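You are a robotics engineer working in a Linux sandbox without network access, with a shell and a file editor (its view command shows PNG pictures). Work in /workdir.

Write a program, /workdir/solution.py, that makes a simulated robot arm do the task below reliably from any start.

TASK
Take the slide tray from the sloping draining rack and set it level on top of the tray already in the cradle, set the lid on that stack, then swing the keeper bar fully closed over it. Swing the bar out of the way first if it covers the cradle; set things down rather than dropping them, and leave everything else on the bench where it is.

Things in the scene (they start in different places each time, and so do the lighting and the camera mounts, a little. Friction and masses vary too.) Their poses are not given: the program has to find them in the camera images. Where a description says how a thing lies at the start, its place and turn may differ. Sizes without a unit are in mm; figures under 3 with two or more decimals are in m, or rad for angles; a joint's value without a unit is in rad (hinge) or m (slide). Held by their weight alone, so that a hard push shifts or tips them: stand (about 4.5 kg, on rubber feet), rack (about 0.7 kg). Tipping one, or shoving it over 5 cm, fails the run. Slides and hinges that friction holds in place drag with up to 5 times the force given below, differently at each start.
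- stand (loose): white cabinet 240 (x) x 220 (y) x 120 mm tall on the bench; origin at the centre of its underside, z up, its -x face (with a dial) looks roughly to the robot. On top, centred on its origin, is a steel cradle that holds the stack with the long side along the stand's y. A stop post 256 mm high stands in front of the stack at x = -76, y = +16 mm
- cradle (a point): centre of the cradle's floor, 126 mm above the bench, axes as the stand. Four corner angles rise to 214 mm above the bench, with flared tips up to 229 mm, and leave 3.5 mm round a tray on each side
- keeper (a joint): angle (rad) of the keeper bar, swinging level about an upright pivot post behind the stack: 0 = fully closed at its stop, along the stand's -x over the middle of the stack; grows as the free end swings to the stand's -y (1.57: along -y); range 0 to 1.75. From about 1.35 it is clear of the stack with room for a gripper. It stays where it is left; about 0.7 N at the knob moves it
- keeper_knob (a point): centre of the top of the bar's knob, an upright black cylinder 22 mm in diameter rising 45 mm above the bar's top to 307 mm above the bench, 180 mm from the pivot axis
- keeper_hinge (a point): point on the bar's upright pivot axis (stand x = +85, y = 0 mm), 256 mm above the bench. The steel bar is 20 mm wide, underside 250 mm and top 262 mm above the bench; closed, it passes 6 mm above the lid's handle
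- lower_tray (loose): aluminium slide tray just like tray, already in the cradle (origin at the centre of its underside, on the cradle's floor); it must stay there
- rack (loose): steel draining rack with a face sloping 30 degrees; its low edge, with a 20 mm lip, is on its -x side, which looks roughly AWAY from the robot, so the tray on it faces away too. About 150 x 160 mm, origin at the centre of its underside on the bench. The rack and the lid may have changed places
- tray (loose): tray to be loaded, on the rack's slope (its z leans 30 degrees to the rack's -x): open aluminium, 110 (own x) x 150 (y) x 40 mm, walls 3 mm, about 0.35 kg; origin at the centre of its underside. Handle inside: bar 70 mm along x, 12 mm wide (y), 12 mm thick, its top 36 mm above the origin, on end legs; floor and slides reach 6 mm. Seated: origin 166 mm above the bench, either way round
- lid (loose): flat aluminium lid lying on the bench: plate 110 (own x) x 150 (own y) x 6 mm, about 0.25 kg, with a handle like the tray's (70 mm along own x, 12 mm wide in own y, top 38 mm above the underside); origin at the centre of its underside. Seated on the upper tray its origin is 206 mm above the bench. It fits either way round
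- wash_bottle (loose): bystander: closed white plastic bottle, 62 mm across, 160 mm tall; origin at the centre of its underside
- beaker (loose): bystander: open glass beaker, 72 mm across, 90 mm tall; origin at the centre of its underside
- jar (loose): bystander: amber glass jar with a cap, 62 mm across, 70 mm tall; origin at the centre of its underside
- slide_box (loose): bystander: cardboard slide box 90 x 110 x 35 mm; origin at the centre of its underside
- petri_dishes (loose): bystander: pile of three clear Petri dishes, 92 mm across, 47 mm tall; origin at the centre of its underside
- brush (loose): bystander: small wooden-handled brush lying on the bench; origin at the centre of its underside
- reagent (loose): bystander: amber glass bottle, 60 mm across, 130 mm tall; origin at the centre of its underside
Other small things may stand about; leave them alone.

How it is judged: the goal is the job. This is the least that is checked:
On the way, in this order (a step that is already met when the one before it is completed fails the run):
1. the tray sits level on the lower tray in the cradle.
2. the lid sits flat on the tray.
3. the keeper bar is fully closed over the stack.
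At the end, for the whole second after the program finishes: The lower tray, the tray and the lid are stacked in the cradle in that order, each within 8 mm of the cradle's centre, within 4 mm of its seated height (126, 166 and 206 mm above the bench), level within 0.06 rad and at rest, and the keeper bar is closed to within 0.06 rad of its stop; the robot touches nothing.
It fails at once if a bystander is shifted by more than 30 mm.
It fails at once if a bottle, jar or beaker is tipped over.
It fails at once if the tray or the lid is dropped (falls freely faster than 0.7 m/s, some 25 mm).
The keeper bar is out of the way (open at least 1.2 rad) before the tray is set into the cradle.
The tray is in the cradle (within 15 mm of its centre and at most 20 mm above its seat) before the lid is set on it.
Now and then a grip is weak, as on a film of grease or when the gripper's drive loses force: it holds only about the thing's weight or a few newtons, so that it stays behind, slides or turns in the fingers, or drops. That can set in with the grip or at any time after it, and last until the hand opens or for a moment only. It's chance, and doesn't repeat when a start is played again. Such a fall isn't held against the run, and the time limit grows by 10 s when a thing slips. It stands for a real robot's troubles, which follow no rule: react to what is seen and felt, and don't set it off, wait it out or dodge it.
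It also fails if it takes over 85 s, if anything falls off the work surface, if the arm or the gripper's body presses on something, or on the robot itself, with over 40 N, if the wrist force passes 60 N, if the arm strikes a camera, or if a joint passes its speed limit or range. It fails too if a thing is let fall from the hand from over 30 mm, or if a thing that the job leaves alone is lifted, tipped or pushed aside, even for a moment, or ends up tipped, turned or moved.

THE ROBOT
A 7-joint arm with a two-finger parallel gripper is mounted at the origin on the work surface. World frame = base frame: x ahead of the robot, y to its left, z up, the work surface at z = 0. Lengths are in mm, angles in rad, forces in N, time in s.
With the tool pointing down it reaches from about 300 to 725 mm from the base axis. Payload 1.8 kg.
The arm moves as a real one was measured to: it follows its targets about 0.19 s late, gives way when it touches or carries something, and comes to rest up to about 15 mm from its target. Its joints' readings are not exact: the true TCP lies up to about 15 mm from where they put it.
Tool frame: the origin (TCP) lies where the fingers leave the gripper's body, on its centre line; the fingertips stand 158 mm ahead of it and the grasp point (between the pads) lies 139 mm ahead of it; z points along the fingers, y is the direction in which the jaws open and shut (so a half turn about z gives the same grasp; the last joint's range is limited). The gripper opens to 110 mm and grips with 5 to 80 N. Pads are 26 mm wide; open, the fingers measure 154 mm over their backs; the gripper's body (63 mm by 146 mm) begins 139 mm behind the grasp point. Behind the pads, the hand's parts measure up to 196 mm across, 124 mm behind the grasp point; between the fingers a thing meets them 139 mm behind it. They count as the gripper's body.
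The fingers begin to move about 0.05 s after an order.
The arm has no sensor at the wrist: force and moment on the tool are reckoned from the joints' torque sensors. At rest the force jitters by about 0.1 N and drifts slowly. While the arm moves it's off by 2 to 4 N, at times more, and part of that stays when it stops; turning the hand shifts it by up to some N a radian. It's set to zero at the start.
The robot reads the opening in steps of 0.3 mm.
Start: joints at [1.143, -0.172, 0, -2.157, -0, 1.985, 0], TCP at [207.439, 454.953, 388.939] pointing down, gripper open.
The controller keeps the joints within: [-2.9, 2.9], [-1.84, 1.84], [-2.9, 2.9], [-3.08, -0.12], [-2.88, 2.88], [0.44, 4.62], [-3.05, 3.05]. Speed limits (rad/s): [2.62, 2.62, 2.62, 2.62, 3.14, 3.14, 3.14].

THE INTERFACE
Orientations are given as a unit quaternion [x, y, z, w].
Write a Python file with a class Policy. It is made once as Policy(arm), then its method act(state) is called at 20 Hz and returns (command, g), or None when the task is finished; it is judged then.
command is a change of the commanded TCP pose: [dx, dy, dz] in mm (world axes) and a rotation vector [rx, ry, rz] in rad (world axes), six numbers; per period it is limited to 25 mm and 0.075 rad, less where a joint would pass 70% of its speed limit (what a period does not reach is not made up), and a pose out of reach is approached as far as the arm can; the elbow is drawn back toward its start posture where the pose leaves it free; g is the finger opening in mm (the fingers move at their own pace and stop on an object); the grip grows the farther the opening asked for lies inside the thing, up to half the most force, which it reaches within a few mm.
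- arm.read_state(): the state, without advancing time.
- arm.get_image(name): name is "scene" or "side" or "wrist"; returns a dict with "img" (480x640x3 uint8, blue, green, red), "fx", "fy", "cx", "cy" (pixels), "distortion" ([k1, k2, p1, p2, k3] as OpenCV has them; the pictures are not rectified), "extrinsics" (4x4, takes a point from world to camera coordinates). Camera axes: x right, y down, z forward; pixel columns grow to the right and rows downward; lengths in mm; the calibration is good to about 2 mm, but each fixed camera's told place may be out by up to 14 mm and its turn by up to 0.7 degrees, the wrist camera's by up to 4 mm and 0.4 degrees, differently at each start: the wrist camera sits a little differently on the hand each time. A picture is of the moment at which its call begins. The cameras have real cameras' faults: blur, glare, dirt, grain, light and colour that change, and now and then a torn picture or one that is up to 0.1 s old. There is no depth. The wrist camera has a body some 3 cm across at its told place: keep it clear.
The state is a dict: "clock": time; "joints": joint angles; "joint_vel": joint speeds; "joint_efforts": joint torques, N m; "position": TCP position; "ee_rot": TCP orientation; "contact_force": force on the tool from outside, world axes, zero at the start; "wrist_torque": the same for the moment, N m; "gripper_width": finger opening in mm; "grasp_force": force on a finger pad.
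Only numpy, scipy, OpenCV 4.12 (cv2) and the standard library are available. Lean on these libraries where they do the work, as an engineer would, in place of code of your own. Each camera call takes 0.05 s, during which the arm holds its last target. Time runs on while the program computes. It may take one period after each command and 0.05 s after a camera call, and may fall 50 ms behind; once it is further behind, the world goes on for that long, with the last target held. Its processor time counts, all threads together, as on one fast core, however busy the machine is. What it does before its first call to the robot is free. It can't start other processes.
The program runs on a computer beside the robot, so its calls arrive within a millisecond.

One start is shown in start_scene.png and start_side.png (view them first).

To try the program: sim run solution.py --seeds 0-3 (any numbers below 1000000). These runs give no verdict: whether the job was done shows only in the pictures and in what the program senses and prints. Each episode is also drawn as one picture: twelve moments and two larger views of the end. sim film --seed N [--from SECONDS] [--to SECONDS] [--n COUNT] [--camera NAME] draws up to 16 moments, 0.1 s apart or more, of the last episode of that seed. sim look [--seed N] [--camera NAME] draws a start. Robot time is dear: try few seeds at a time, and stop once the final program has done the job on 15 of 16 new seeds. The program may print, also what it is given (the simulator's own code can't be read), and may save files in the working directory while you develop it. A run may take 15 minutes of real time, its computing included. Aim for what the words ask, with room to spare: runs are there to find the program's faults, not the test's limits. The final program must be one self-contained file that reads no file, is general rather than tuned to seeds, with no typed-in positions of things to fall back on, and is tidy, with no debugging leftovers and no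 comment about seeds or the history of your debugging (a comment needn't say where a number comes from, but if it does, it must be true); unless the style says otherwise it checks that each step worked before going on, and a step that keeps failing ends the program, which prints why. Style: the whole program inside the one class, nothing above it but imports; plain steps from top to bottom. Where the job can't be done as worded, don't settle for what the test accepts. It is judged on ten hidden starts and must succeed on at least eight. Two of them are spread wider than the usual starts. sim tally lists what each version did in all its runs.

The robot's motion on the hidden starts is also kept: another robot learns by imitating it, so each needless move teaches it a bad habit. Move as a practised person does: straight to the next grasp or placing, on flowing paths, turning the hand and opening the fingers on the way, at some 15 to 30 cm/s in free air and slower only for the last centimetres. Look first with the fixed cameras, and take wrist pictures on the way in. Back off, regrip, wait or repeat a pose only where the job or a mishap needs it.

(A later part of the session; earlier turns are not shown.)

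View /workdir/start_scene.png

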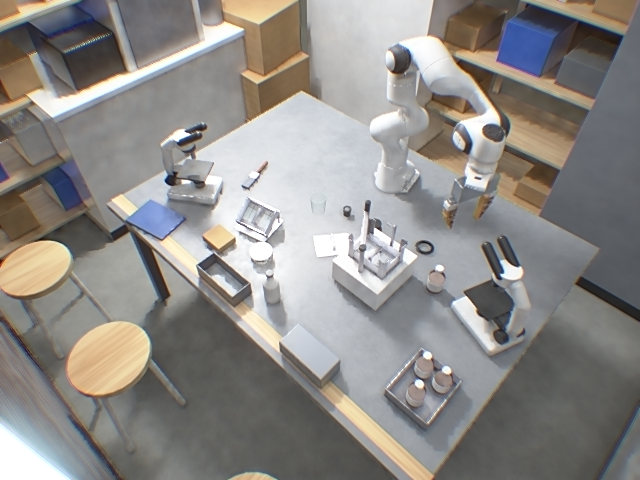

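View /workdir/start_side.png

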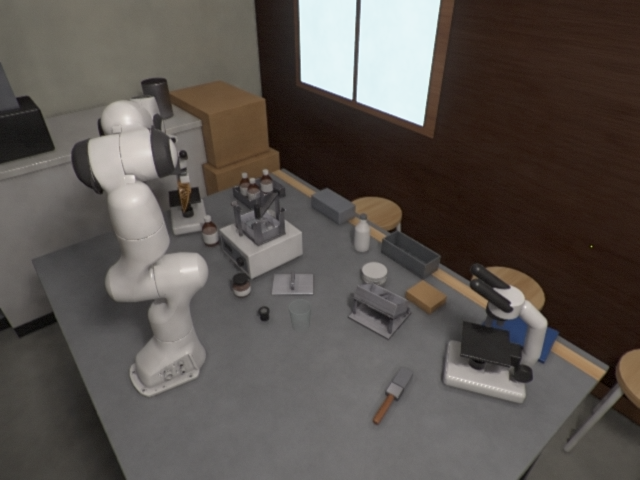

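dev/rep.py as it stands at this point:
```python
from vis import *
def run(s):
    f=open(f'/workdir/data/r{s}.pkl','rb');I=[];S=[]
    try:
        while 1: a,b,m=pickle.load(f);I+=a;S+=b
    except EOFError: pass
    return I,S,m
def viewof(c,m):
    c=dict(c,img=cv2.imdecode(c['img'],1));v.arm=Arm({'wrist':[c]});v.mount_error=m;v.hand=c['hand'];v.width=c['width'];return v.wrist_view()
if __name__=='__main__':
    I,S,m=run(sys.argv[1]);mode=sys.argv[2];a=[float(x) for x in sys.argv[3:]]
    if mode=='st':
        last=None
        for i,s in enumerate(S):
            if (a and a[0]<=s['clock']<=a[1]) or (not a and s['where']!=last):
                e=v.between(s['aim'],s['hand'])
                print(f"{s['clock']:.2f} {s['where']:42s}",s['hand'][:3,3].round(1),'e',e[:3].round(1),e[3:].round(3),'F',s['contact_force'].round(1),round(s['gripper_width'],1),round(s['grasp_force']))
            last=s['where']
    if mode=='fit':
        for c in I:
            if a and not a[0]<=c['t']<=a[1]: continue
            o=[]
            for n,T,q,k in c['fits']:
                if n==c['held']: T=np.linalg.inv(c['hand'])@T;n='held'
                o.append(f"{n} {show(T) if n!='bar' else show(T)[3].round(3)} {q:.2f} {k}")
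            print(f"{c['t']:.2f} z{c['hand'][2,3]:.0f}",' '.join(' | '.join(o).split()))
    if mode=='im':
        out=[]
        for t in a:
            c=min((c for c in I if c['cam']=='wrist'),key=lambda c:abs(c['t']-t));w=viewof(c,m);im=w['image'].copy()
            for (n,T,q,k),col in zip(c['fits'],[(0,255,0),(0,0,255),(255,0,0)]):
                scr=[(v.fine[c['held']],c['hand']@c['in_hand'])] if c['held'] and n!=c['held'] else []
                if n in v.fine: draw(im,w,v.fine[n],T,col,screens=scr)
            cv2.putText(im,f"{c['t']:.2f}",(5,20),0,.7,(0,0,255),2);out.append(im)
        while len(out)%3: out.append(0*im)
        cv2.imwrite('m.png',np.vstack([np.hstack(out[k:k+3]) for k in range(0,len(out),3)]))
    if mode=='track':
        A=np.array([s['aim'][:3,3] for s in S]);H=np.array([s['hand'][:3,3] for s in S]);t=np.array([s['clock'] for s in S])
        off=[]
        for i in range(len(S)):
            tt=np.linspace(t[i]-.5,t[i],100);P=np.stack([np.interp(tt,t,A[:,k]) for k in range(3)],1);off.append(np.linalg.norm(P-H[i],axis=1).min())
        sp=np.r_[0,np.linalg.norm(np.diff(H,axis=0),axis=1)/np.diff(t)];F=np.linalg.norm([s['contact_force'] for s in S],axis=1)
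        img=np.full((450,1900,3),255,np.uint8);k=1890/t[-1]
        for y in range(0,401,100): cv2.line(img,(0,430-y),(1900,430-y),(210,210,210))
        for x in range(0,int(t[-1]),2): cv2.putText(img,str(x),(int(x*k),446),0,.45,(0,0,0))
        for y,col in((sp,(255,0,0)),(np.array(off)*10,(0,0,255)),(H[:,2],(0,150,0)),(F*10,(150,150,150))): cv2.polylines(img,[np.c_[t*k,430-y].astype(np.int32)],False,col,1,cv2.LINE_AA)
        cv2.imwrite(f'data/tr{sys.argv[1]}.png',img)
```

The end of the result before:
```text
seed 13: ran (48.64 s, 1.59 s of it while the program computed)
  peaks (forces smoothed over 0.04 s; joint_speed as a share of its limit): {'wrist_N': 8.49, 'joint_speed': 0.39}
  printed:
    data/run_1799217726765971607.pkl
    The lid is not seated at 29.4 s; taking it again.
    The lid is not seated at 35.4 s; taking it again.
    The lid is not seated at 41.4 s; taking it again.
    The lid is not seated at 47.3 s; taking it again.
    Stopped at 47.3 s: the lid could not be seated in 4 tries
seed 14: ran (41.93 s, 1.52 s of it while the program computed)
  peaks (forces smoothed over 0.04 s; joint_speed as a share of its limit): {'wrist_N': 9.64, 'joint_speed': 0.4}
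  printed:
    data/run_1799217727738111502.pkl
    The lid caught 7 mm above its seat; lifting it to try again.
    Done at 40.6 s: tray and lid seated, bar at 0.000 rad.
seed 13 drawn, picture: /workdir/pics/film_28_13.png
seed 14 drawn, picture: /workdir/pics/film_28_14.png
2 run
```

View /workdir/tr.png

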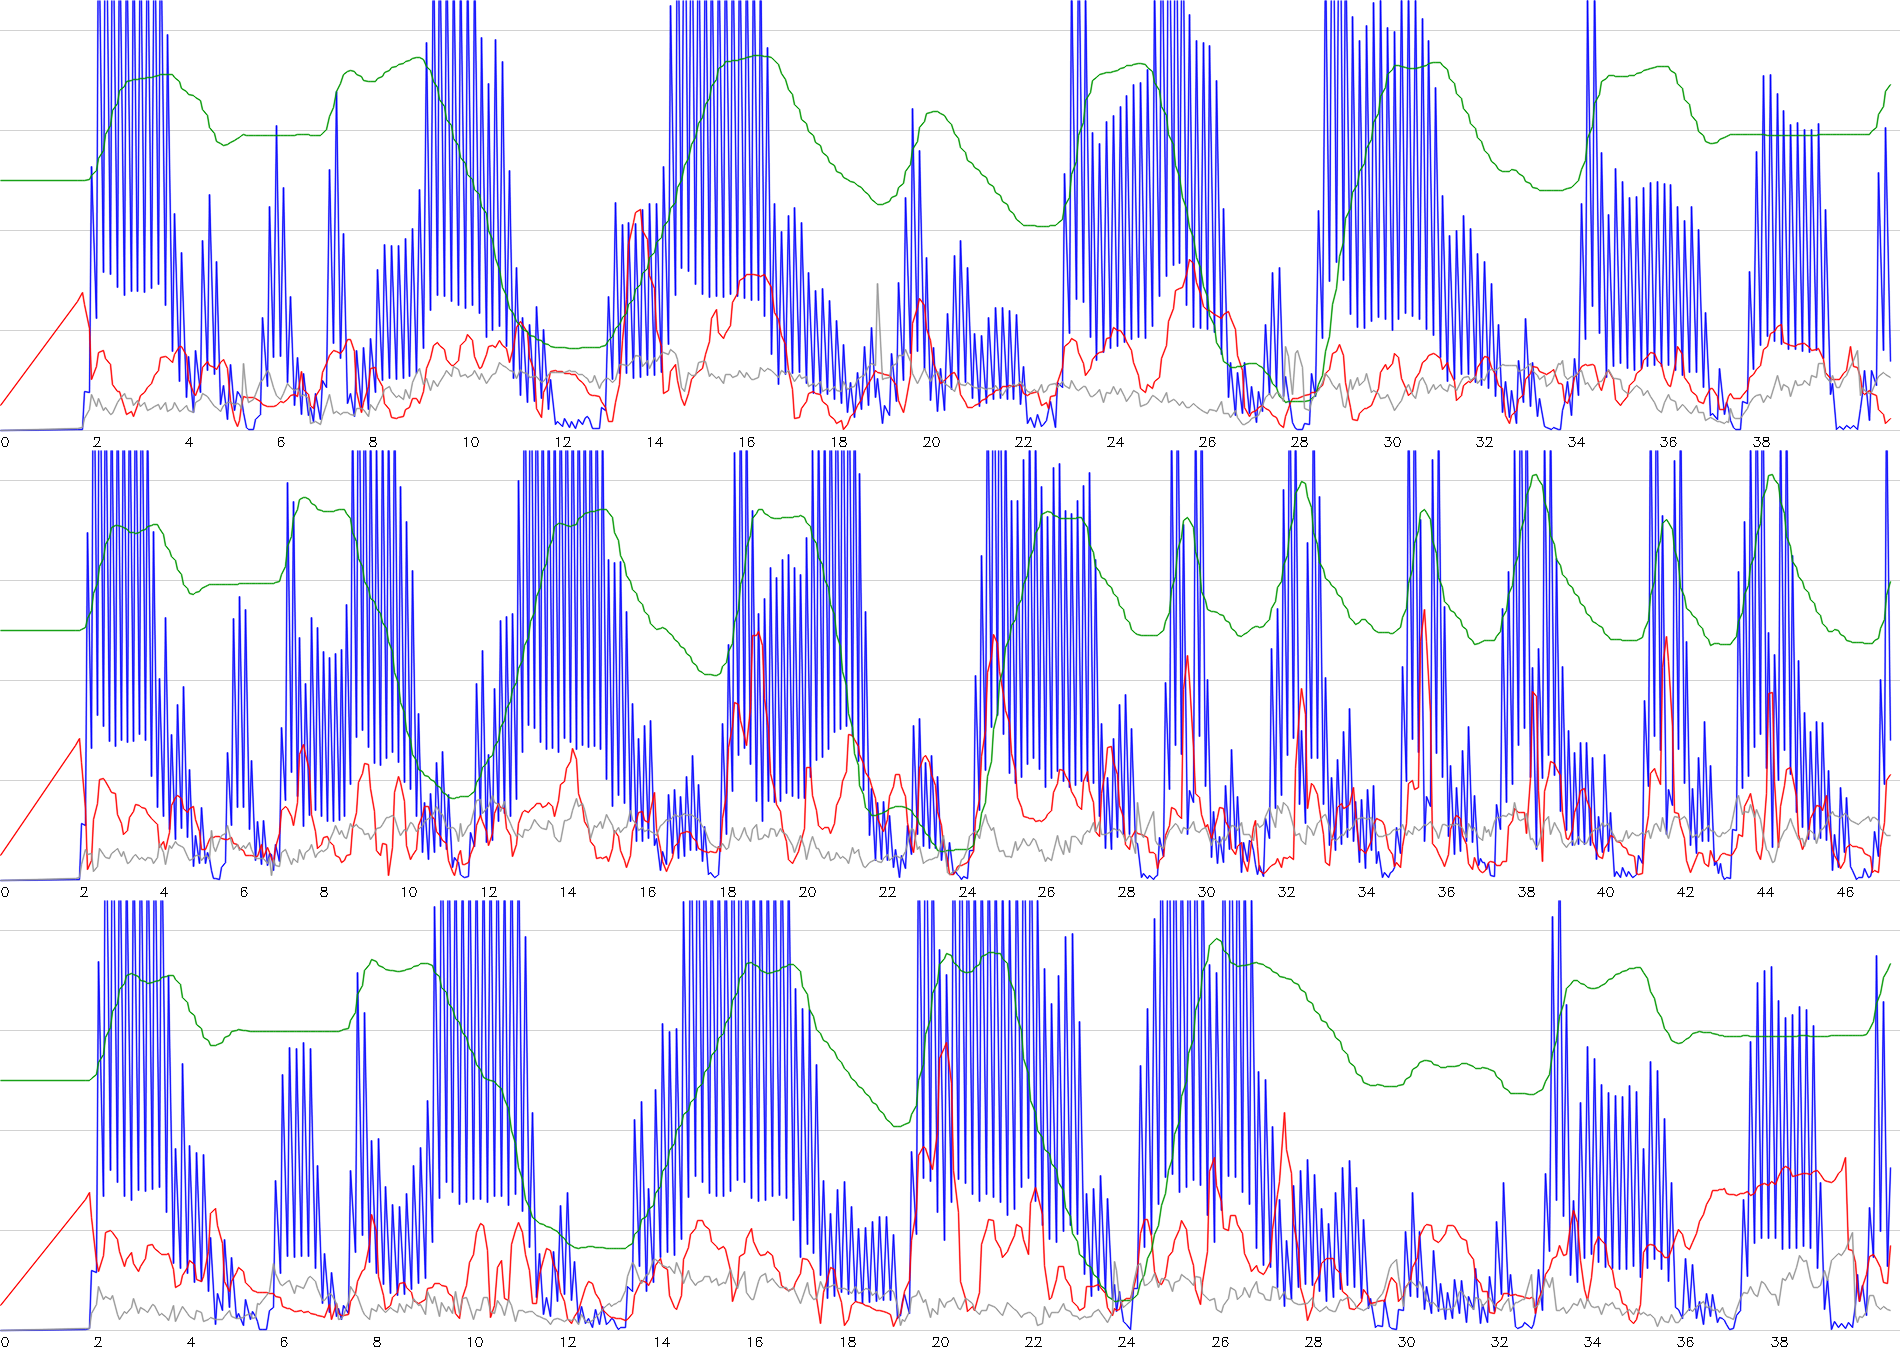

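```bash
cd /workdir; sed -i 's/dict(st,hand=s.hand,/dict(st,hand=s.hand,now=s.now,senses=np.copy(getattr(s,"senses",0)),/' dev/wrap.txt; sed -i "s/t=np.array(\[s\['clock'\] for s in S\])/t=np.array([s.get('now',s['clock']) for s in S])/" dev/rep.py;  python3 dev/rep.py 13 fit 15 19 | cut -c1-150; python3 dev/rep.py 13 fit 26.3 29.5; echo; python3 dev/rep.py 14 fit 28 30;python3 dev/rep.py 14 fit 32.5 37.5; python3 - <<'E'
import sys;sys.path.insert(0,'dev')
from rep import *
for sd,a,b in((13,21,23.8),(14,35,37.3)):
  I,S,m=run(sd)
  for s in S:
    if a<s['clock']<b: print(f"{s['clock']:.2f}",s['where'][-12:],s['aim'][:3,3].round(1),(v.between(s['aim'],s['hand'])*[1,1,1,1e3,1e3,1e3]).round(),(s['trim']*[1,1,1,1e3,1e3,1e3]).round(),s['joint_vel'].round(2))
E
python3 dev/rep.py 13 im 16 17.9 27.5 28.4 28.9 29.2
```

View /workdir/m.png

```text
15.09 z370 held [-8.3 -0.5 33.2 -3.141 0.26 3.134] 0.79 164 | fingers [584.6 292.2 1.8 -0.163 -0.024 -0.006] 0.69 213
15.24 z370 held [-8.6 -0.5 33. -3.138 0.267 3.133] 0.87 181 | fingers [584.5 291.9 1.5 -0.163 -0.025 -0.007] 0.80 105
15.39 z355 held [-8.6 -0.5 32.9 -3.138 0.27 3.132] 0.87 180 | fingers [584.4 293.1 1.6 -0.161 -0.027 -0.002] 0.65 124
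15.54 z332 held [-8.6 -0.5 32.9 -3.138 0.269 3.131] 0.86 178 | fingers [584.1 293.3 3.1 -0.154 -0.026 -0.001] 0.73 149
15.69 z310 held [-8.5 -0.5 32.8 -3.138 0.271 3.129] 0.86 179 | fingers [584. 293.8 2.9 -0.152 -0.028 0. ] 0.74 146
15.84 z294 held [-8.5 -0.5 32.8 -3.138 0.271 3.129] 0.86 178 | fingers [583. 295.4 3.4 -0.156 -0.028 0.003] 0.71 133
15.99 z283 held [-8.5 -0.6 32.7 -3.138 0.272 3.127] 0.86 179 | fingers [583.1 295.2 2.6 -0.156 -0.029 0.003] 0.73 137
16.14 z272 held [-8.5 -0.6 32.7 -3.138 0.271 3.127] 0.86 178 | fingers [582.7 295.7 2.8 -0.156 -0.028 0.004] 0.69 129
16.29 z260 held [-8.5 -0.5 32.7 -3.138 0.272 3.128] 0.85 176 | fingers [582.3 296.4 1.9 -0.16 -0.025 0.006] 0.60 115
16.44 z251 held [-8.3 0. 32.7 -3.14 0.259 3.141] 0.83 172 | fingers [582.1 296.3 1.7 -0.161 -0.024 0.004] 0.64 131
16.59 z252 held [-8.4 -0.3 32.8 -3.14 0.265 3.134] 0.84 173 | fingers [581.8 296.2 2. -0.161 -0.023 0.004] 0.70 142
16.74 z249 held [-8.4 -0.3 32.6 -3.141 0.268 3.133] 0.82 169 | fingers [581.5 296.2 2.5 -0.159 -0.023 0.004] 0.65 142
16.89 z242 held [-8.4 -0.3 32.7 -3.137 0.271 3.135] 0.85 176 | fingers [580.5 297.4 4.7 -0.161 -0.021 0.006] 0.72 170
17.04 z236 held [-8.4 -0.2 32.8 -3.139 0.27 3.137] 0.84 175 | fingers [579.7 297.4 5.9 -0.162 -0.02 0.005] 0.77 197
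17.19 z229 held [-8.4 -0.3 32.8 -3.138 0.27 3.137] 0.84 174 | fingers [579.5 297.4 6.1 -0.162 -0.02 0.004] 0.82 210
17.34 z220 held [-8.4 -0.2 32.8 -3.139 0.27 3.137] 0.83 172 | fingers [579.1 297.5 6.1 -0.163 -0.019 0.004] 0.82 204
17.49 z212 held [-8.4 -0.2 32.8 -3.139 0.271 3.136] 0.81 168 | fingers [578.9 297.8 6.1 -0.163 -0.018 0.004] 0.79 195
17.64 z206 held [-8.4 -0.2 32.8 -3.139 0.27 3.135] 0.84 173 | fingers [578.7 297.8 6.1 -0.164 -0.018 0.004] 0.77 188
17.79 z205 held [-8.6 -0.5 32.8 3.141 0.275 3.128] 0.83 172 | fingers [578.6 297.7 6.1 -0.164 -0.017 0.003] 0.79 190
18.09 z210 fingers [579.4 297.3 6.8 -0.161 -0.02 0.003] 0.74 177 | tray [577.7 293.6 171.3 -0.143 -0.017 0.006] 0.65 159
18.24 z222 fingers [580.6 297.4 5.5 -0.163 -0.025 0.004] 0.70 184 | tray [577.9 293.5 171.7 -0.139 -0.008 0.007] 0.71 166
18.39 z247 fingers [581.1 296.8 5.7 -0.162 -0.025 0.003] 0.73 205 | tray [578.3 293.2 171.2 -0.141 -0.006 0.002] 0.75 170
18.54 z283 fingers [582.1 296.3 5.3 -0.162 -0.026 0.003] 0.75 233 | tray [579.4 292.6 171.1 -0.141 -0.009 0.002] 0.73 175
18.69 z321 lid [ 449.5 -121. -10. 1.287 0. 0. ] 0.00 0
18.84 z354 lid [ 449.5 -121. -10. 1.287 0. 0. ] 0.00 0
18.99 z369 lid [ 449.5 -121. -10. 1.287 0. 0. ] 0.00 0
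26.39 z366 held [ 0.5 0.5 31.1 0.003 -0.013 -3.131] 0.86 149 | fingers [585.7 288.7 0.2 -0.176 -0.017 -0.004] 0.59 252
26.54 z362 held [ 0.4 0.4 31. 0.002 -0.014 -3.134] 0.86 149 | fingers [584.3 288.8 -0.1 -0.177 -0.012 -0.005] 0.59 293
26.69 z361 held [ 0.4 0.5 31. 0. -0.015 -3.135] 0.87 151 | fingers [586.4 287.3 2.7 -0.171 -0.023 -0.006] 0.59 343
26.84 z362 held [ 0.4 0.6 30.8 -0.001 -0.014 -3.129] 0.88 153 | fingers [583.7 287.8 2.4 -0.166 -0.015 -0.009] 0.57 393
26.99 z362 held [ 0.3 0.7 30.7 -0.002 -0.014 -3.125] 0.90 156 | fingers [585.3 290.5 3.4 -0.165 -0.022 -0.004] 0.58 354
27.14 z362 held [ 0.3 0.9 29.5 -0.005 -0.026 -3.128] 0.89 155 | fingers [585.6 291. 4. -0.166 -0.025 -0.004] 0.67 367
27.29 z344 held [ 0.3 0.9 29.6 -0.005 -0.026 -3.127] 0.91 158 | fingers [584. 291.8 3.2 -0.168 -0.022 -0.003] 0.72 334
27.44 z320 held [ 0.3 0.9 29.5 -0.006 -0.028 -3.128] 0.90 157 | fingers [584.3 292.1 4. -0.165 -0.024 -0.003] 0.70 290
27.59 z305 held [ 0.3 1. 29.6 -0.006 -0.026 -3.128] 0.89 155 | fingers [584.2 292.8 5. -0.162 -0.027 -0.001] 0.65 237
27.74 z298 held [ 0.3 1. 29.7 -0.006 -0.025 -3.127] 0.88 153 | fingers [584. 292.7 4.7 -0.161 -0.028 -0.002] 0.69 220
27.89 z290 held [ 0.3 0.9 30.1 -0.005 -0.021 -3.125] 0.89 154 | fingers [583.1 292.4 5.3 -0.162 -0.025 -0.002] 0.71 190
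28.04 z278 held [ 0.3 0.9 29.9 -0.006 -0.021 -3.125] 0.88 153 | fingers [582.3 291.5 3.7 -0.153 -0.025 -0.003] 0.67 173
28.19 z266 held [ 0.3 0.9 30.3 -0.006 -0.016 -3.123] 0.87 152 | fingers [581.6 293.4 5.9 -0.161 -0.021 0. ] 0.71 199
28.34 z254 held [ 0.3 1. 29.9 -0.006 -0.021 -3.126] 0.88 153 | fingers [581.1 293.5 5.8 -0.16 -0.02 0. ] 0.60 205
28.49 z245 held [ 0.5 0.7 29.7 -0.009 -0.018 -3.119] 0.87 151 | fingers [581.2 294.1 5.5 -0.166 -0.019 0.001] 0.69 273
28.64 z245 held [ 0.3 0.9 29.9 -0.005 -0.021 -3.122] 0.88 153 | fingers [581.9 293.9 5.4 -0.164 -0.022 0.001] 0.66 255
28.79 z245 held [ 0.3 1.1 30. -0.004 -0.021 -3.126] 0.89 154 | fingers [581.3 293.9 5.8 -0.165 -0.02 0.001] 0.69 256
29.04 z246 fingers [581.8 294. 5.2 -0.165 -0.021 0.002] 0.68 254 | lid [577.3 290.9 207.4 -0.169 -0.018 -0.001] 0.71 173
29.19 z253 fingers [582.6 293.5 6.1 -0.162 -0.024 -0. ] 0.62 232 | lid [577.6 290.9 207.4 -0.172 -0.015 -0.002] 0.69 168
29.34 z278 fingers [583.9 292.9 5.3 -0.163 -0.03 -0.002] 0.62 232 | lid [577.9 290.7 203.9 -0.173 -0.014 0.001] 0.75 183
29.49 z317 lid [578.9 289.7 206.2 -0.172 -0.019 -0.007] 0.76 188

28.07 z334 held [ 6. 0. 30.3 3.131 -0.225 -3.136] 0.78 135 | fingers [592.8 305.7 1.9 0.039 -0.032 -0.008] 0.63 218
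28.23 z323 held [ 6. 0. 30.3 3.13 -0.229 -3.135] 0.79 136 | fingers [592. 306.2 2.1 0.038 -0.03 -0.006] 0.67 233
28.38 z313 held [ 5.9 0.1 30.2 3.129 -0.223 -3.132] 0.76 132 | fingers [592. 306.7 1.5 0.04 -0.032 -0.004] 0.67 226
28.52 z305 held [ 5.6 0. 30. 3.128 -0.202 -3.128] 0.84 147 | fingers [592.2 306.6 1.5 0.042 -0.034 -0.004] 0.66 211
28.68 z296 held [ 5.5 0. 29.9 3.128 -0.199 -3.127] 0.83 145 | fingers [592.4 306.4 1.4 0.043 -0.035 -0.005] 0.67 203
28.82 z284 held [ 5.4 0. 29.9 3.128 -0.195 -3.127] 0.86 150 | fingers [592. 306.5 1.1 0.043 -0.034 -0.004] 0.69 202
28.98 z271 held [ 5.2 0. 29.8 3.129 -0.187 -3.124] 0.82 143 | fingers [591.9 306.5 1.4 0.045 -0.034 -0.004] 0.69 196
29.12 z259 held [ 5.3 -0.3 28.2 3.134 -0.184 3.139] 0.81 142 | fingers [591.9 307. 1.5 0.045 -0.035 -0.002] 0.65 194
29.27 z251 held [ 5.3 -0.3 28.3 3.134 -0.184 3.139] 0.78 137 | fingers [590. 307. 3.6 0.043 -0.027 -0.003] 0.73 203
29.43 z245 held [ 4.9 0.6 27.1 3.139 -0.168 -3.118] 0.78 136 | fingers [590.3 307.4 2.9 0.045 -0.029 -0.001] 0.76 197
29.57 z245 held [ 5.8 1. 27. 3.129 -0.182 -3.119] 0.69 121 | fingers [589.7 307.4 2.7 0.042 -0.028 -0.002] 0.70 192
29.73 z244 held [ 6.2 1.2 26.7 3.128 -0.193 -3.111] 0.73 128 | fingers [590. 307.1 3.3 0.045 -0.028 -0.002] 0.75 203
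29.88 z243 held [ 6.9 1.1 26.5 3.139 -0.207 -3.103] 0.73 128 | fingers [590. 306.9 3.3 0.044 -0.028 -0.003] 0.75 204
32.58 z237 held [ 6.8 -0.4 27.4 -3.134 -0.222 -3.133] 0.73 128 | fingers [588.9 306.7 3.8 0.044 -0.024 -0.004] 0.73 206
32.73 z236 held [ 6.5 -0.4 27.1 -3.134 -0.212 -3.139] 0.78 137 | fingers [589.1 306.6 3.6 0.044 -0.025 -0.004] 0.75 212
33.02 z238 fingers [589.3 306.5 3.9 0.043 -0.025 -0.005] 0.74 186 | lid [584.2 305.1 208.4 0.054 -0.025 0.01 ] 0.71 157
33.17 z243 fingers [589.8 306.8 3.6 0.041 -0.027 -0.004] 0.70 191 | lid [584.9 305.2 208.7 0.058 -0.024 0.015] 0.73 161
33.33 z265 fingers [590.5 306.5 4. 0.041 -0.029 -0.004] 0.71 210 | lid [584.8 304. 204.4 0.039 -0.029 0.012] 0.77 177
33.48 z302 stand+lid [591.3 306.8 4.7 0.037 -0.021 0.008] 0.61 169 | bar 1.416 0.51 69
33.62 z334 stand+lid [591.1 306. 4. 0.025 -0.021 0.003] 0.55 192 | bar 1.424 0.67 98
33.77 z349 fingers [590.7 305.6 4.1 0.038 -0.019 -0.002] 0.59 302 | bar 1.442 0.69 100
33.92 z348 fingers [590.8 305. 3.8 0.042 -0.021 -0.002] 0.57 295 | bar 1.45 0.87 142
34.08 z344 fingers [590.7 305. 3.3 0.043 -0.02 -0.001] 0.58 315 | bar 1.445 0.85 152
34.23 z341 fingers [590.5 304.5 2.6 0.04 -0.02 -0.003] 0.55 335 | bar 1.441 0.79 165
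34.38 z343 fingers [590.7 303.9 2.7 0.04 -0.023 -0.004] 0.57 321 | bar 1.443 0.70 135
34.52 z348 fingers [591. 303.3 2.3 0.037 -0.019 -0.006] 0.55 254 | bar 1.443 0.72 110
34.67 z354 fingers [591.4 303.8 3.9 0.036 -0.022 -0.002] 0.62 299 | bar 1.441 0.73 100
34.83 z358 fingers [590.7 302.9 2.5 0.038 -0.017 -0.002] 0.55 245 | bar 1.435 0.75 72
34.98 z360 fingers [590.2 301.8 3.2 0.05 -0.016 -0. ] 0.53 256 | bar 1.458 0.80 119
35.12 z362 fingers [590.1 301.1 1.2 0.04 -0.014 -0.006] 0.58 263 | bar 1.439 0.71 116
35.27 z361 fingers [588.5 300.3 -1.3 0.047 -0.011 -0.013] 0.67 254 | bar 1.451 0.85 128
35.42 z345 fingers [588.8 300.6 -1.2 0.042 -0.009 -0.013] 0.68 236 | bar 1.441 0.74 106
35.58 z325 fingers [589.4 301. -0.8 0.039 -0.01 -0.013] 0.68 237 | bar 1.438 0.71 100
35.73 z307 fingers [588.8 301.2 -0.4 0.04 -0.009 -0.014] 0.62 209 | bar 1.439 0.66 94
35.88 z293 fingers [587.9 301.6 0.2 0.045 -0.01 -0.014] 0.62 207 | bar 1.45 0.78 109
36.02 z286 fingers [586.6 301.5 0.4 0.043 -0.005 -0.015] 0.65 207 | bar 1.448 0.75 104
36.17 z289 fingers [586.7 301.2 0.1 0.043 -0.005 -0.016] 0.66 223 | bar 1.447 0.75 104
36.33 z295 fingers [586. 300.9 0.3 0.042 -0.002 -0.017] 0.71 266 | bar 1.445 0.78 108
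36.48 z298 fingers [585.8 301. 0. 0.041 -0.001 -0.016] 0.71 266 | bar 1.446 0.74 103
36.62 z298 fingers [585.6 301.1 -0. 0.041 0.001 -0.015] 0.69 261 | bar 1.445 0.73 102
36.77 z297 fingers [585.4 301.3 -0.1 0.04 0.001 -0.013] 0.68 254 | bar 1.445 0.71 97
37.12 z294 stand+lid [589.3 301.7 1.1 0.04 -0.013 -0.011] 0.74 174
37.27 z294 stand+lid [589.3 301.9 1.2 0.039 -0.011 -0.012] 0.71 168
37.42 z294 stand+lid [589.6 302.2 1.7 0.037 -0.016 -0.012] 0.71 172
21.04 153 pick:173 [510.6 -78.  165.9] [ -9.  20.  68.  22.   7. -32.] [ -1.  -9.   9.   4. -10.  67.] [-0.19  0.3  -0.17 -0.31  0.    0.53 -0.8 ]
21.09 153 pick:173 [510.6 -80.6 146.1] [-10.   8.  63.  16.  13.  -2.] [ -0. -10.   9.   4. -11.  67.] [-0.16  0.32 -0.13 -0.29 -0.    0.51 -0.65]
21.19 153 pick:173 [510.6 -81.8 136.2] [-10.   3.  58.  12.  13.  13.] [  1.  -9.   9.   3. -13.  63.] [-0.14  0.39 -0.06 -0.35 -0.    0.68 -0.51]
21.24 153 pick:173 [510.5 -84.3 116.4] [-11.  -3.  50.   5.  19.  29.] [  1.  -8.   9.   2. -15.  60.] [-0.12  0.4  -0.03 -0.31  0.    0.62 -0.39]
21.34 153 pick:173 [510.4 -85.5 106.5] [-11.  -4.  46.   5.  19.  32.] [  3.  -7.   8.   2. -17.  54.] [-0.08  0.44 -0.   -0.28  0.15  0.66 -0.28]
21.39 153 pick:173 [510.  -87.5  87.7] [-11.  -4.  39.   6.  21.  32.] [  4.  -7.   8.   2. -19.  51.] [-0.05  0.42  0.   -0.23  0.14  0.58 -0.23]
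21.49 153 pick:173 [509.8 -88.2  80.7] [-10.  -4.  34.   5.  20.  31.] [  5.  -6.   8.   2. -22.  45.] [-0.05  0.4   0.02 -0.19  0.14  0.56 -0.16]
21.54 153 pick:173 [509.2 -88.3  71.7] [-9. -6. 23.  8. 21. 28.] [  6.  -5.   8.   2. -23.  42.] [-0.05  0.37  0.04 -0.15  0.12  0.49 -0.14]
21.64 153 pick:173 [509.1 -88.3  69.6] [-9. -6. 16.  8. 18. 27.] [  7.  -4.   8.   2. -26.  37.] [-0.09  0.33  0.08 -0.1   0.12  0.45 -0.1 ]
21.69 153 pick:173 [508.5 -87.6  68.7] [-7. -8.  4.  4. 15. 28.] [  8.  -4.   8.   2. -28.  34.] [-0.07  0.27  0.07 -0.07  0.06  0.36 -0.07]
21.79 153 pick:173 [508.5 -87.6  68.7] [-5. -9. -1.  1. 12. 29.] [  9.  -2.   8.   2. -30.  27.] [-0.06  0.15  0.1  -0.03  0.    0.26 -0.  ]
21.84 153 pick:173 [508.1 -86.9  69.2] [-2. -9. -5.  1.  8. 33.] [ 10.  -1.   8.   2. -31.  23.] [-0.04  0.09  0.08 -0.01  0.    0.16  0.  ]
21.94 153 pick:173 [508.1 -86.9  69.2] [-1. -8. -5.  0.  3. 35.] [ 10.   1.   9.   3. -32.  14.] [-0.03 -0.    0.08  0.    0.    0.09  0.  ]
21.99 153 pick:173 [507.8 -86.6  69.5] [ 3. -6. -4. -2. -3. 34.] [ 10.   2.  10.   3. -32.   9.] [-0.02 -0.    0.06 -0.   -0.    0.08  0.06]
22.09 153 pick:173 [507.8 -86.6  69.5] [ 4. -5. -3. -1. -7. 28.] [  9.   3.  11.   4. -29.   2.] [-0.01 -0.03  0.07 -0.    0.    0.03  0.16]
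22.14 153 pick:173 [507.7 -86.3  69.5] [  6.  -2.  -2.   2. -11.  20.] [  8.   3.  11.   4. -28.  -0.] [-0.01 -0.03  0.07 -0.    0.    0.01  0.13]
22.24 153 pick:173 [507.7 -86.3  69.5] [  7.  -0.  -0.   3. -13.  15.] [  7.   3.  11.   4. -24.  -4.] [-0.04 -0.05  0.08  0.    0.   -0.    0.13]
22.29 153 pick:173 [507.7 -86.3  69.5] [  8.   1.   2.   4. -18.   7.] [  6.   3.  11.   3. -22.  -6.] [-0.04 -0.05  0.06  0.   -0.   -0.    0.1 ]
22.39 153 pick:173 [507.7 -86.3  69.5] [  9.   2.   3.   4. -20.   4.] [  4.   2.  10.   3. -17.  -7.] [-0.05 -0.04  0.07  0.   -0.02 -0.    0.09]
22.44 153 pick:173 [507.7 -86.5  69.3] [  9.   2.   4.   4. -22.  -0.] [  2.   2.  10.   2. -15.  -7.] [-0.05 -0.03  0.06  0.   -0.02 -0.    0.06]
22.54 153 pick:173 [507.7 -86.5  69.3] [  9.   2.   5.   3. -23.  -1.] [ 0.  2.  9.  1. -9. -6.] [-0.07 -0.01  0.06 -0.01 -0.03 -0.    0.04]
22.59 153 pick:173 [507.7 -86.9  69. ] [  9.   2.   4.  -0. -21.  -3.] [-1.  1.  8.  1. -6. -6.] [-0.06 -0.    0.05 -0.01 -0.02 -0.    0.02]
22.69 153 pick:175 [507.7 -86.9  66.4] [  8.   2.   6.  -1. -19.  -4.] [-3.  1.  7.  0. -1. -5.] [-0.07 -0.    0.05 -0.03 -0.03  0.    0.01]
22.74 153 pick:175 [507.7 -87.   60.4] [  6.   1.  11.  -0. -16.  -5.] [-4.  1.  7. -0.  1. -5.] [-0.07 -0.    0.05 -0.03  0.   -0.    0.  ]
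22.84 153 pick:175 [507.7 -87.1  57.4] [  3.   1.  12.   1. -13.  -7.] [-5.  1.  7. -1.  4. -3.] [-0.09  0.    0.07 -0.09 -0.    0.   -0.  ]
22.89 153 pick:175 [507.8 -87.2  51.4] [-3.  1. 14.  3. -2. -9.] [-5.  1.  7. -1.  5. -2.] [-0.08  0.01  0.06 -0.1   0.   -0.    0.  ]
22.99 153 pick:175 [507.8 -87.2  48.4] [ -6.   1.  14.   4.   5. -10.] [-3.  1.  7. -2.  4. -0.] [-0.08  0.07  0.07 -0.08 -0.   -0.   -0.  ]
23.04 153 pick:175 [507.9 -87.3  42.4] [-11.   2.  13.   5.  16. -10.] [-2.  0.  6. -2.  2.  1.] [-0.06  0.09  0.06 -0.05 -0.   -0.    0.  ]
23.14 153 pick:175 [508.  -87.3  39.4] [-12.   2.  13.   4.  19. -10.] [ 0.  0.  6. -3. -3.  3.] [-0.06  0.13  0.07 -0.01 -0.    0.09 -0.  ]
23.19 153 pick:175 [508.  -87.3  33.4] [-13.   2.  13.   3.  21.  -9.] [ 2. -0.  6. -3. -6.  4.] [-0.05  0.13  0.06 -0.    0.    0.11 -0.  ]
23.29 153 pick:175 [508.1 -87.3  31.2] [-12.   1.  12.   2.  19.  -8.] [  5.  -0.   6.  -4. -10.   6.] [-0.06  0.16  0.08  0.    0.    0.18 -0.01]
23.34 153 pick:175 [507.7 -87.2  29.7] [-10.   1.   8.   0.  22.  -5.] [  6.  -1.   6.  -3. -13.   7.] [-0.05  0.15  0.07  0.    0.    0.16 -0.01]
23.44 7 settle:478 [507.7 -87.2  29.7] [-9.  1.  5. -1. 20. -3.] [  8.  -1.   6.  -3. -16.   8.] [-0.06  0.15  0.07 -0.   -0.    0.2  -0.02]
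23.49 7 settle:478 [507.5 -87.   29.9] [-7.  0. -0. -4. 16. -2.] [  9.  -1.   6.  -2. -18.   8.] [-0.05  0.12  0.06 -0.    0.    0.17  0.  ]
23.59 7 settle:478 [507.5 -87.   29.9] [-5.  0. -1. -5. 12. -1.] [ 10.  -1.   7.  -1. -21.   8.] [-0.05  0.05  0.05 -0.   -0.    0.12 -0.  ]
23.64 7 settle:478 [507.5 -87.   29.9] [-3. -0. -1. -6.  6. -1.] [ 11.  -1.   7.  -0. -22.   8.] [-0.05 -0.01  0.04  0.   -0.    0.05 -0.  ]
23.74 7 settle:478 [507.5 -87.   29.9] [-2. -0. -1. -6.  2. -0.] [ 11.  -1.   7.   1. -22.   8.] [-0.06 -0.    0.05  0.    0.    0.07 -0.01]
23.79 178 grip:498 [507.5 -87.   29.9] [-0. -1. -0. -6. -3.  0.] [ 12.  -1.   7.   2. -22.   8.] [-0.05 -0.    0.05  0.01  0.    0.04 -0.01]
35.08 wing_bar:108 [643.5 134.7 360.7] [  -6.   15.    1.  -13.   20. -132.] [ 1. 25.  5. -5. -3. 39.] [-0.2  -0.14 -0.   -0.21 -0.    0.18 -0.98]
35.12 wing_bar:108 [645.2 130.8 347.3] [ -4.   7.  15. -14.  15. -92.] [ 1. 25.  5. -5. -3. 40.] [-0.19 -0.11  0.   -0.17  0.    0.14 -0.85]
35.23 wing_bar:108 [645.8 129.4 342.5] [ -3.   3.  20. -14.  12. -71.] [ 1. 25.  5. -3. -5. 43.] [-0.15 -0.09 -0.   -0.2   0.    0.15 -0.67]
35.27 wing_bar:111 [646.3 129.  332.5] [ -2.  -3.  25. -14.   9. -28.] [ 1. 25.  5. -2. -5. 43.] [-0.12 -0.09  0.   -0.26  0.    0.21 -0.55]
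35.38 wing_bar:111 [646.5 128.8 327.5] [ -1.  -6.  24. -14.   7.  -9.] [ 1. 25.  5.  0. -6. 42.] [-0.07 -0.08 -0.   -0.44  0.    0.35 -0.39]
35.42 wing_bar:111 [646.9 128.9 317.6] [ -1.  -8.  21. -12.   8.  11.] [ 1. 25.  4.  2. -7. 41.] [-0.05 -0.04 -0.   -0.39  0.    0.32 -0.25]
35.52 wing_bar:111 [647.2 129.  312.6] [ -1.  -8.  19. -11.   8.  16.] [ 0. 25.  4.  5. -9. 37.] [-0.02 -0.02  0.   -0.38  0.01  0.34 -0.1 ]
35.58 wing_bar:111 [647.6 129.1 302.6] [-0. -8. 16. -8.  8. 20.] [  0.  25.   4.   6. -11.  34.] [-0.   -0.01 -0.   -0.33 -0.    0.29 -0.06]
35.67 wing_bar:111 [647.8 129.1 299.1] [-0. -8. 13. -7.  7. 21.] [  0.  25.   5.   8. -13.  30.] [ 0.   -0.01 -0.   -0.32 -0.    0.3  -0.01]
35.73 wing_bar:111 [647.9 129.6 293.6] [-0. -8.  8. -5.  8. 23.] [  0.  25.   5.   9. -14.  27.] [ 0.   -0.01  0.   -0.28 -0.    0.26 -0.  ]
35.83 wing_bar:111 [647.9 129.6 293.1] [ 0. -8.  4. -5.  7. 24.] [  0.  25.   5.  11. -15.  22.] [ 0.   -0.02  0.   -0.26 -0.    0.25 -0.  ]
35.88 wing_bar:111 [647.6 130.  293.5] [ 0. -8. -4. -4.  5. 24.] [  0.  25.   5.  12. -16.  20.] [-0.   -0.02  0.   -0.22 -0.    0.2   0.  ]
35.98 2 settle:478 [647.6 130.  293.5] [ 1. -7. -6. -4.  3. 25.] [  0.  25.   7.  13. -17.  13.] [-0.   -0.04 -0.   -0.14 -0.    0.15  0.  ]
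36.02 2 settle:478 [647.2 130.6 294.1] [ 1. -8. -8. -4.  2. 20.] [  0.  25.   8.  13. -17.  10.] [ 0.   -0.04 -0.01 -0.09 -0.    0.07 -0.  ]
36.12 2 settle:478 [647.2 130.6 294.1] [ 1. -9. -7. -4.  1. 19.] [  0.  25.   9.  14. -17.   4.] [ 0.   -0.06 -0.01 -0.02  0.    0.   -0.  ]
36.17 2 settle:478 [647.2 130.8 294.1] [ 0. -9. -3. -2. -9. 20.] [  0.  25.  10.  15. -17.   1.] [-0.   -0.07 -0.01 -0.02  0.   -0.   -0.  ]
36.27 2 settle:478 [647.2 130.8 294.1] [  0.  -9.  -1.  -2. -11.  20.] [  0.  25.  10.  15. -15.  -4.] [-0.   -0.07 -0.   -0.02 -0.   -0.    0.  ]
36.33 2 settle:478 [647.2 130.8 294.1] [  0.  -9.   2.  -1. -16.  19.] [  0.  25.  10.  16. -14.  -6.] [ 0.   -0.05 -0.    0.    0.    0.01  0.  ]
36.42 2 settle:478 [647.2 130.8 294.1] [ -1. -10.   3.  -1. -16.  17.] [  0.  25.   9.  16. -10. -10.] [-0.   -0.03 -0.01 -0.   -0.   -0.04  0.04]
36.48 2 settle:478 [647.3 130.7 294.3] [ -1. -10.   4.  -1. -18.  14.] [  0.  25.   9.  17.  -8. -12.] [ 0.   -0.02 -0.01  0.    0.   -0.03  0.03]
36.58 2 settle:478 [647.3 130.7 294.3] [ -2. -11.   4.  -1. -17.  12.] [  1.  25.   8.  17.  -5. -15.] [ 0.    0.   -0.01 -0.    0.   -0.03  0.03]
36.62 2 settle:478 [647.4 130.5 293.8] [ -3. -12.   4.  -3. -13.   5.] [  1.  25.   7.  18.  -3. -16.] [ 0.   -0.   -0.01  0.    0.   -0.04  0.05]
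36.73 2 settle:478 [647.4 130.5 293.8] [ -4. -12.   3.  -3.  -9.   1.] [  2.  25.   7.  18.  -2. -16.] [ 0.01  0.01 -0.02 -0.    0.01 -0.07  0.05]
36.77 113 grip:498 [647.4 130.5 293.8] [ -6. -12.   2.  -2.  -4.  -3.] [  3.  25.   6.  18.  -1. -16.] [ 0.    0.01 -0.02 -0.    0.02 -0.04  0.02]
36.88 113 grip:498 [647.4 130.5 293.8] [ -6. -12.   2.  -1.  -2.  -4.] [  3.  25.   6.  18.  -1. -16.] [ 0.    0.03 -0.02  0.01  0.03 -0.02 -0.  ]
36.92 113 grip:498 [647.4 130.5 293.8] [ -6. -12.   1.  -0.   0.  -5.] [  3.  25.   6.  18.  -1. -16.] [ 0.    0.03 -0.02  0.02  0.02 -0.02 -0.  ]
36.98 113 grip:498 [647.4 130.5 293.8] [ -6. -13.   0.   1.   2.  -6.] [  3.  25.   6.  18.  -1. -16.] [ 0.    0.04 -0.02  0.03  0.01  0.02  0.01]
37.02 113 grip:498 [647.4 130.5 293.8] [ -6. -13.   0.   1.   2.  -7.] [  3.  25.   6.  18.  -1. -16.] [ 0.01  0.03 -0.02  0.05  0.02 -0.03 -0.  ]
37.08 turn_bar:140 [645.8 130.7 293.8] [ -4. -13.   0.   1.   3.   2.] [  3.  25.   6.  18.  -1. -16.] [ 0.01  0.01 -0.02  0.02  0.   -0.01 -0.  ]
37.12 turn_bar:140 [638.1 132.1 293.7] [  4. -14.   0.   1.   3.  45.] [  3.  25.   6.  18.  -1. -16.] [ 0.02  0.01 -0.02  0.01  0.   -0.01  0.  ]
37.23 turn_bar:140 [632.9 133.2 293.7] [  9. -15.   0.   1.   4.  67.] [  3.  25.   6.  18.  -1. -16.] [ 0.03  0.   -0.04 -0.    0.01 -0.01  0.14]
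37.27 turn_bar:140 [617.8 136.5 294.4] [ 23. -19.  -0.  -5.  18. 127.] [  3.  25.   6.  18.  -1. -16.] [ 0.03 -0.01 -0.04 -0.01  0.   -0.    0.24]
```

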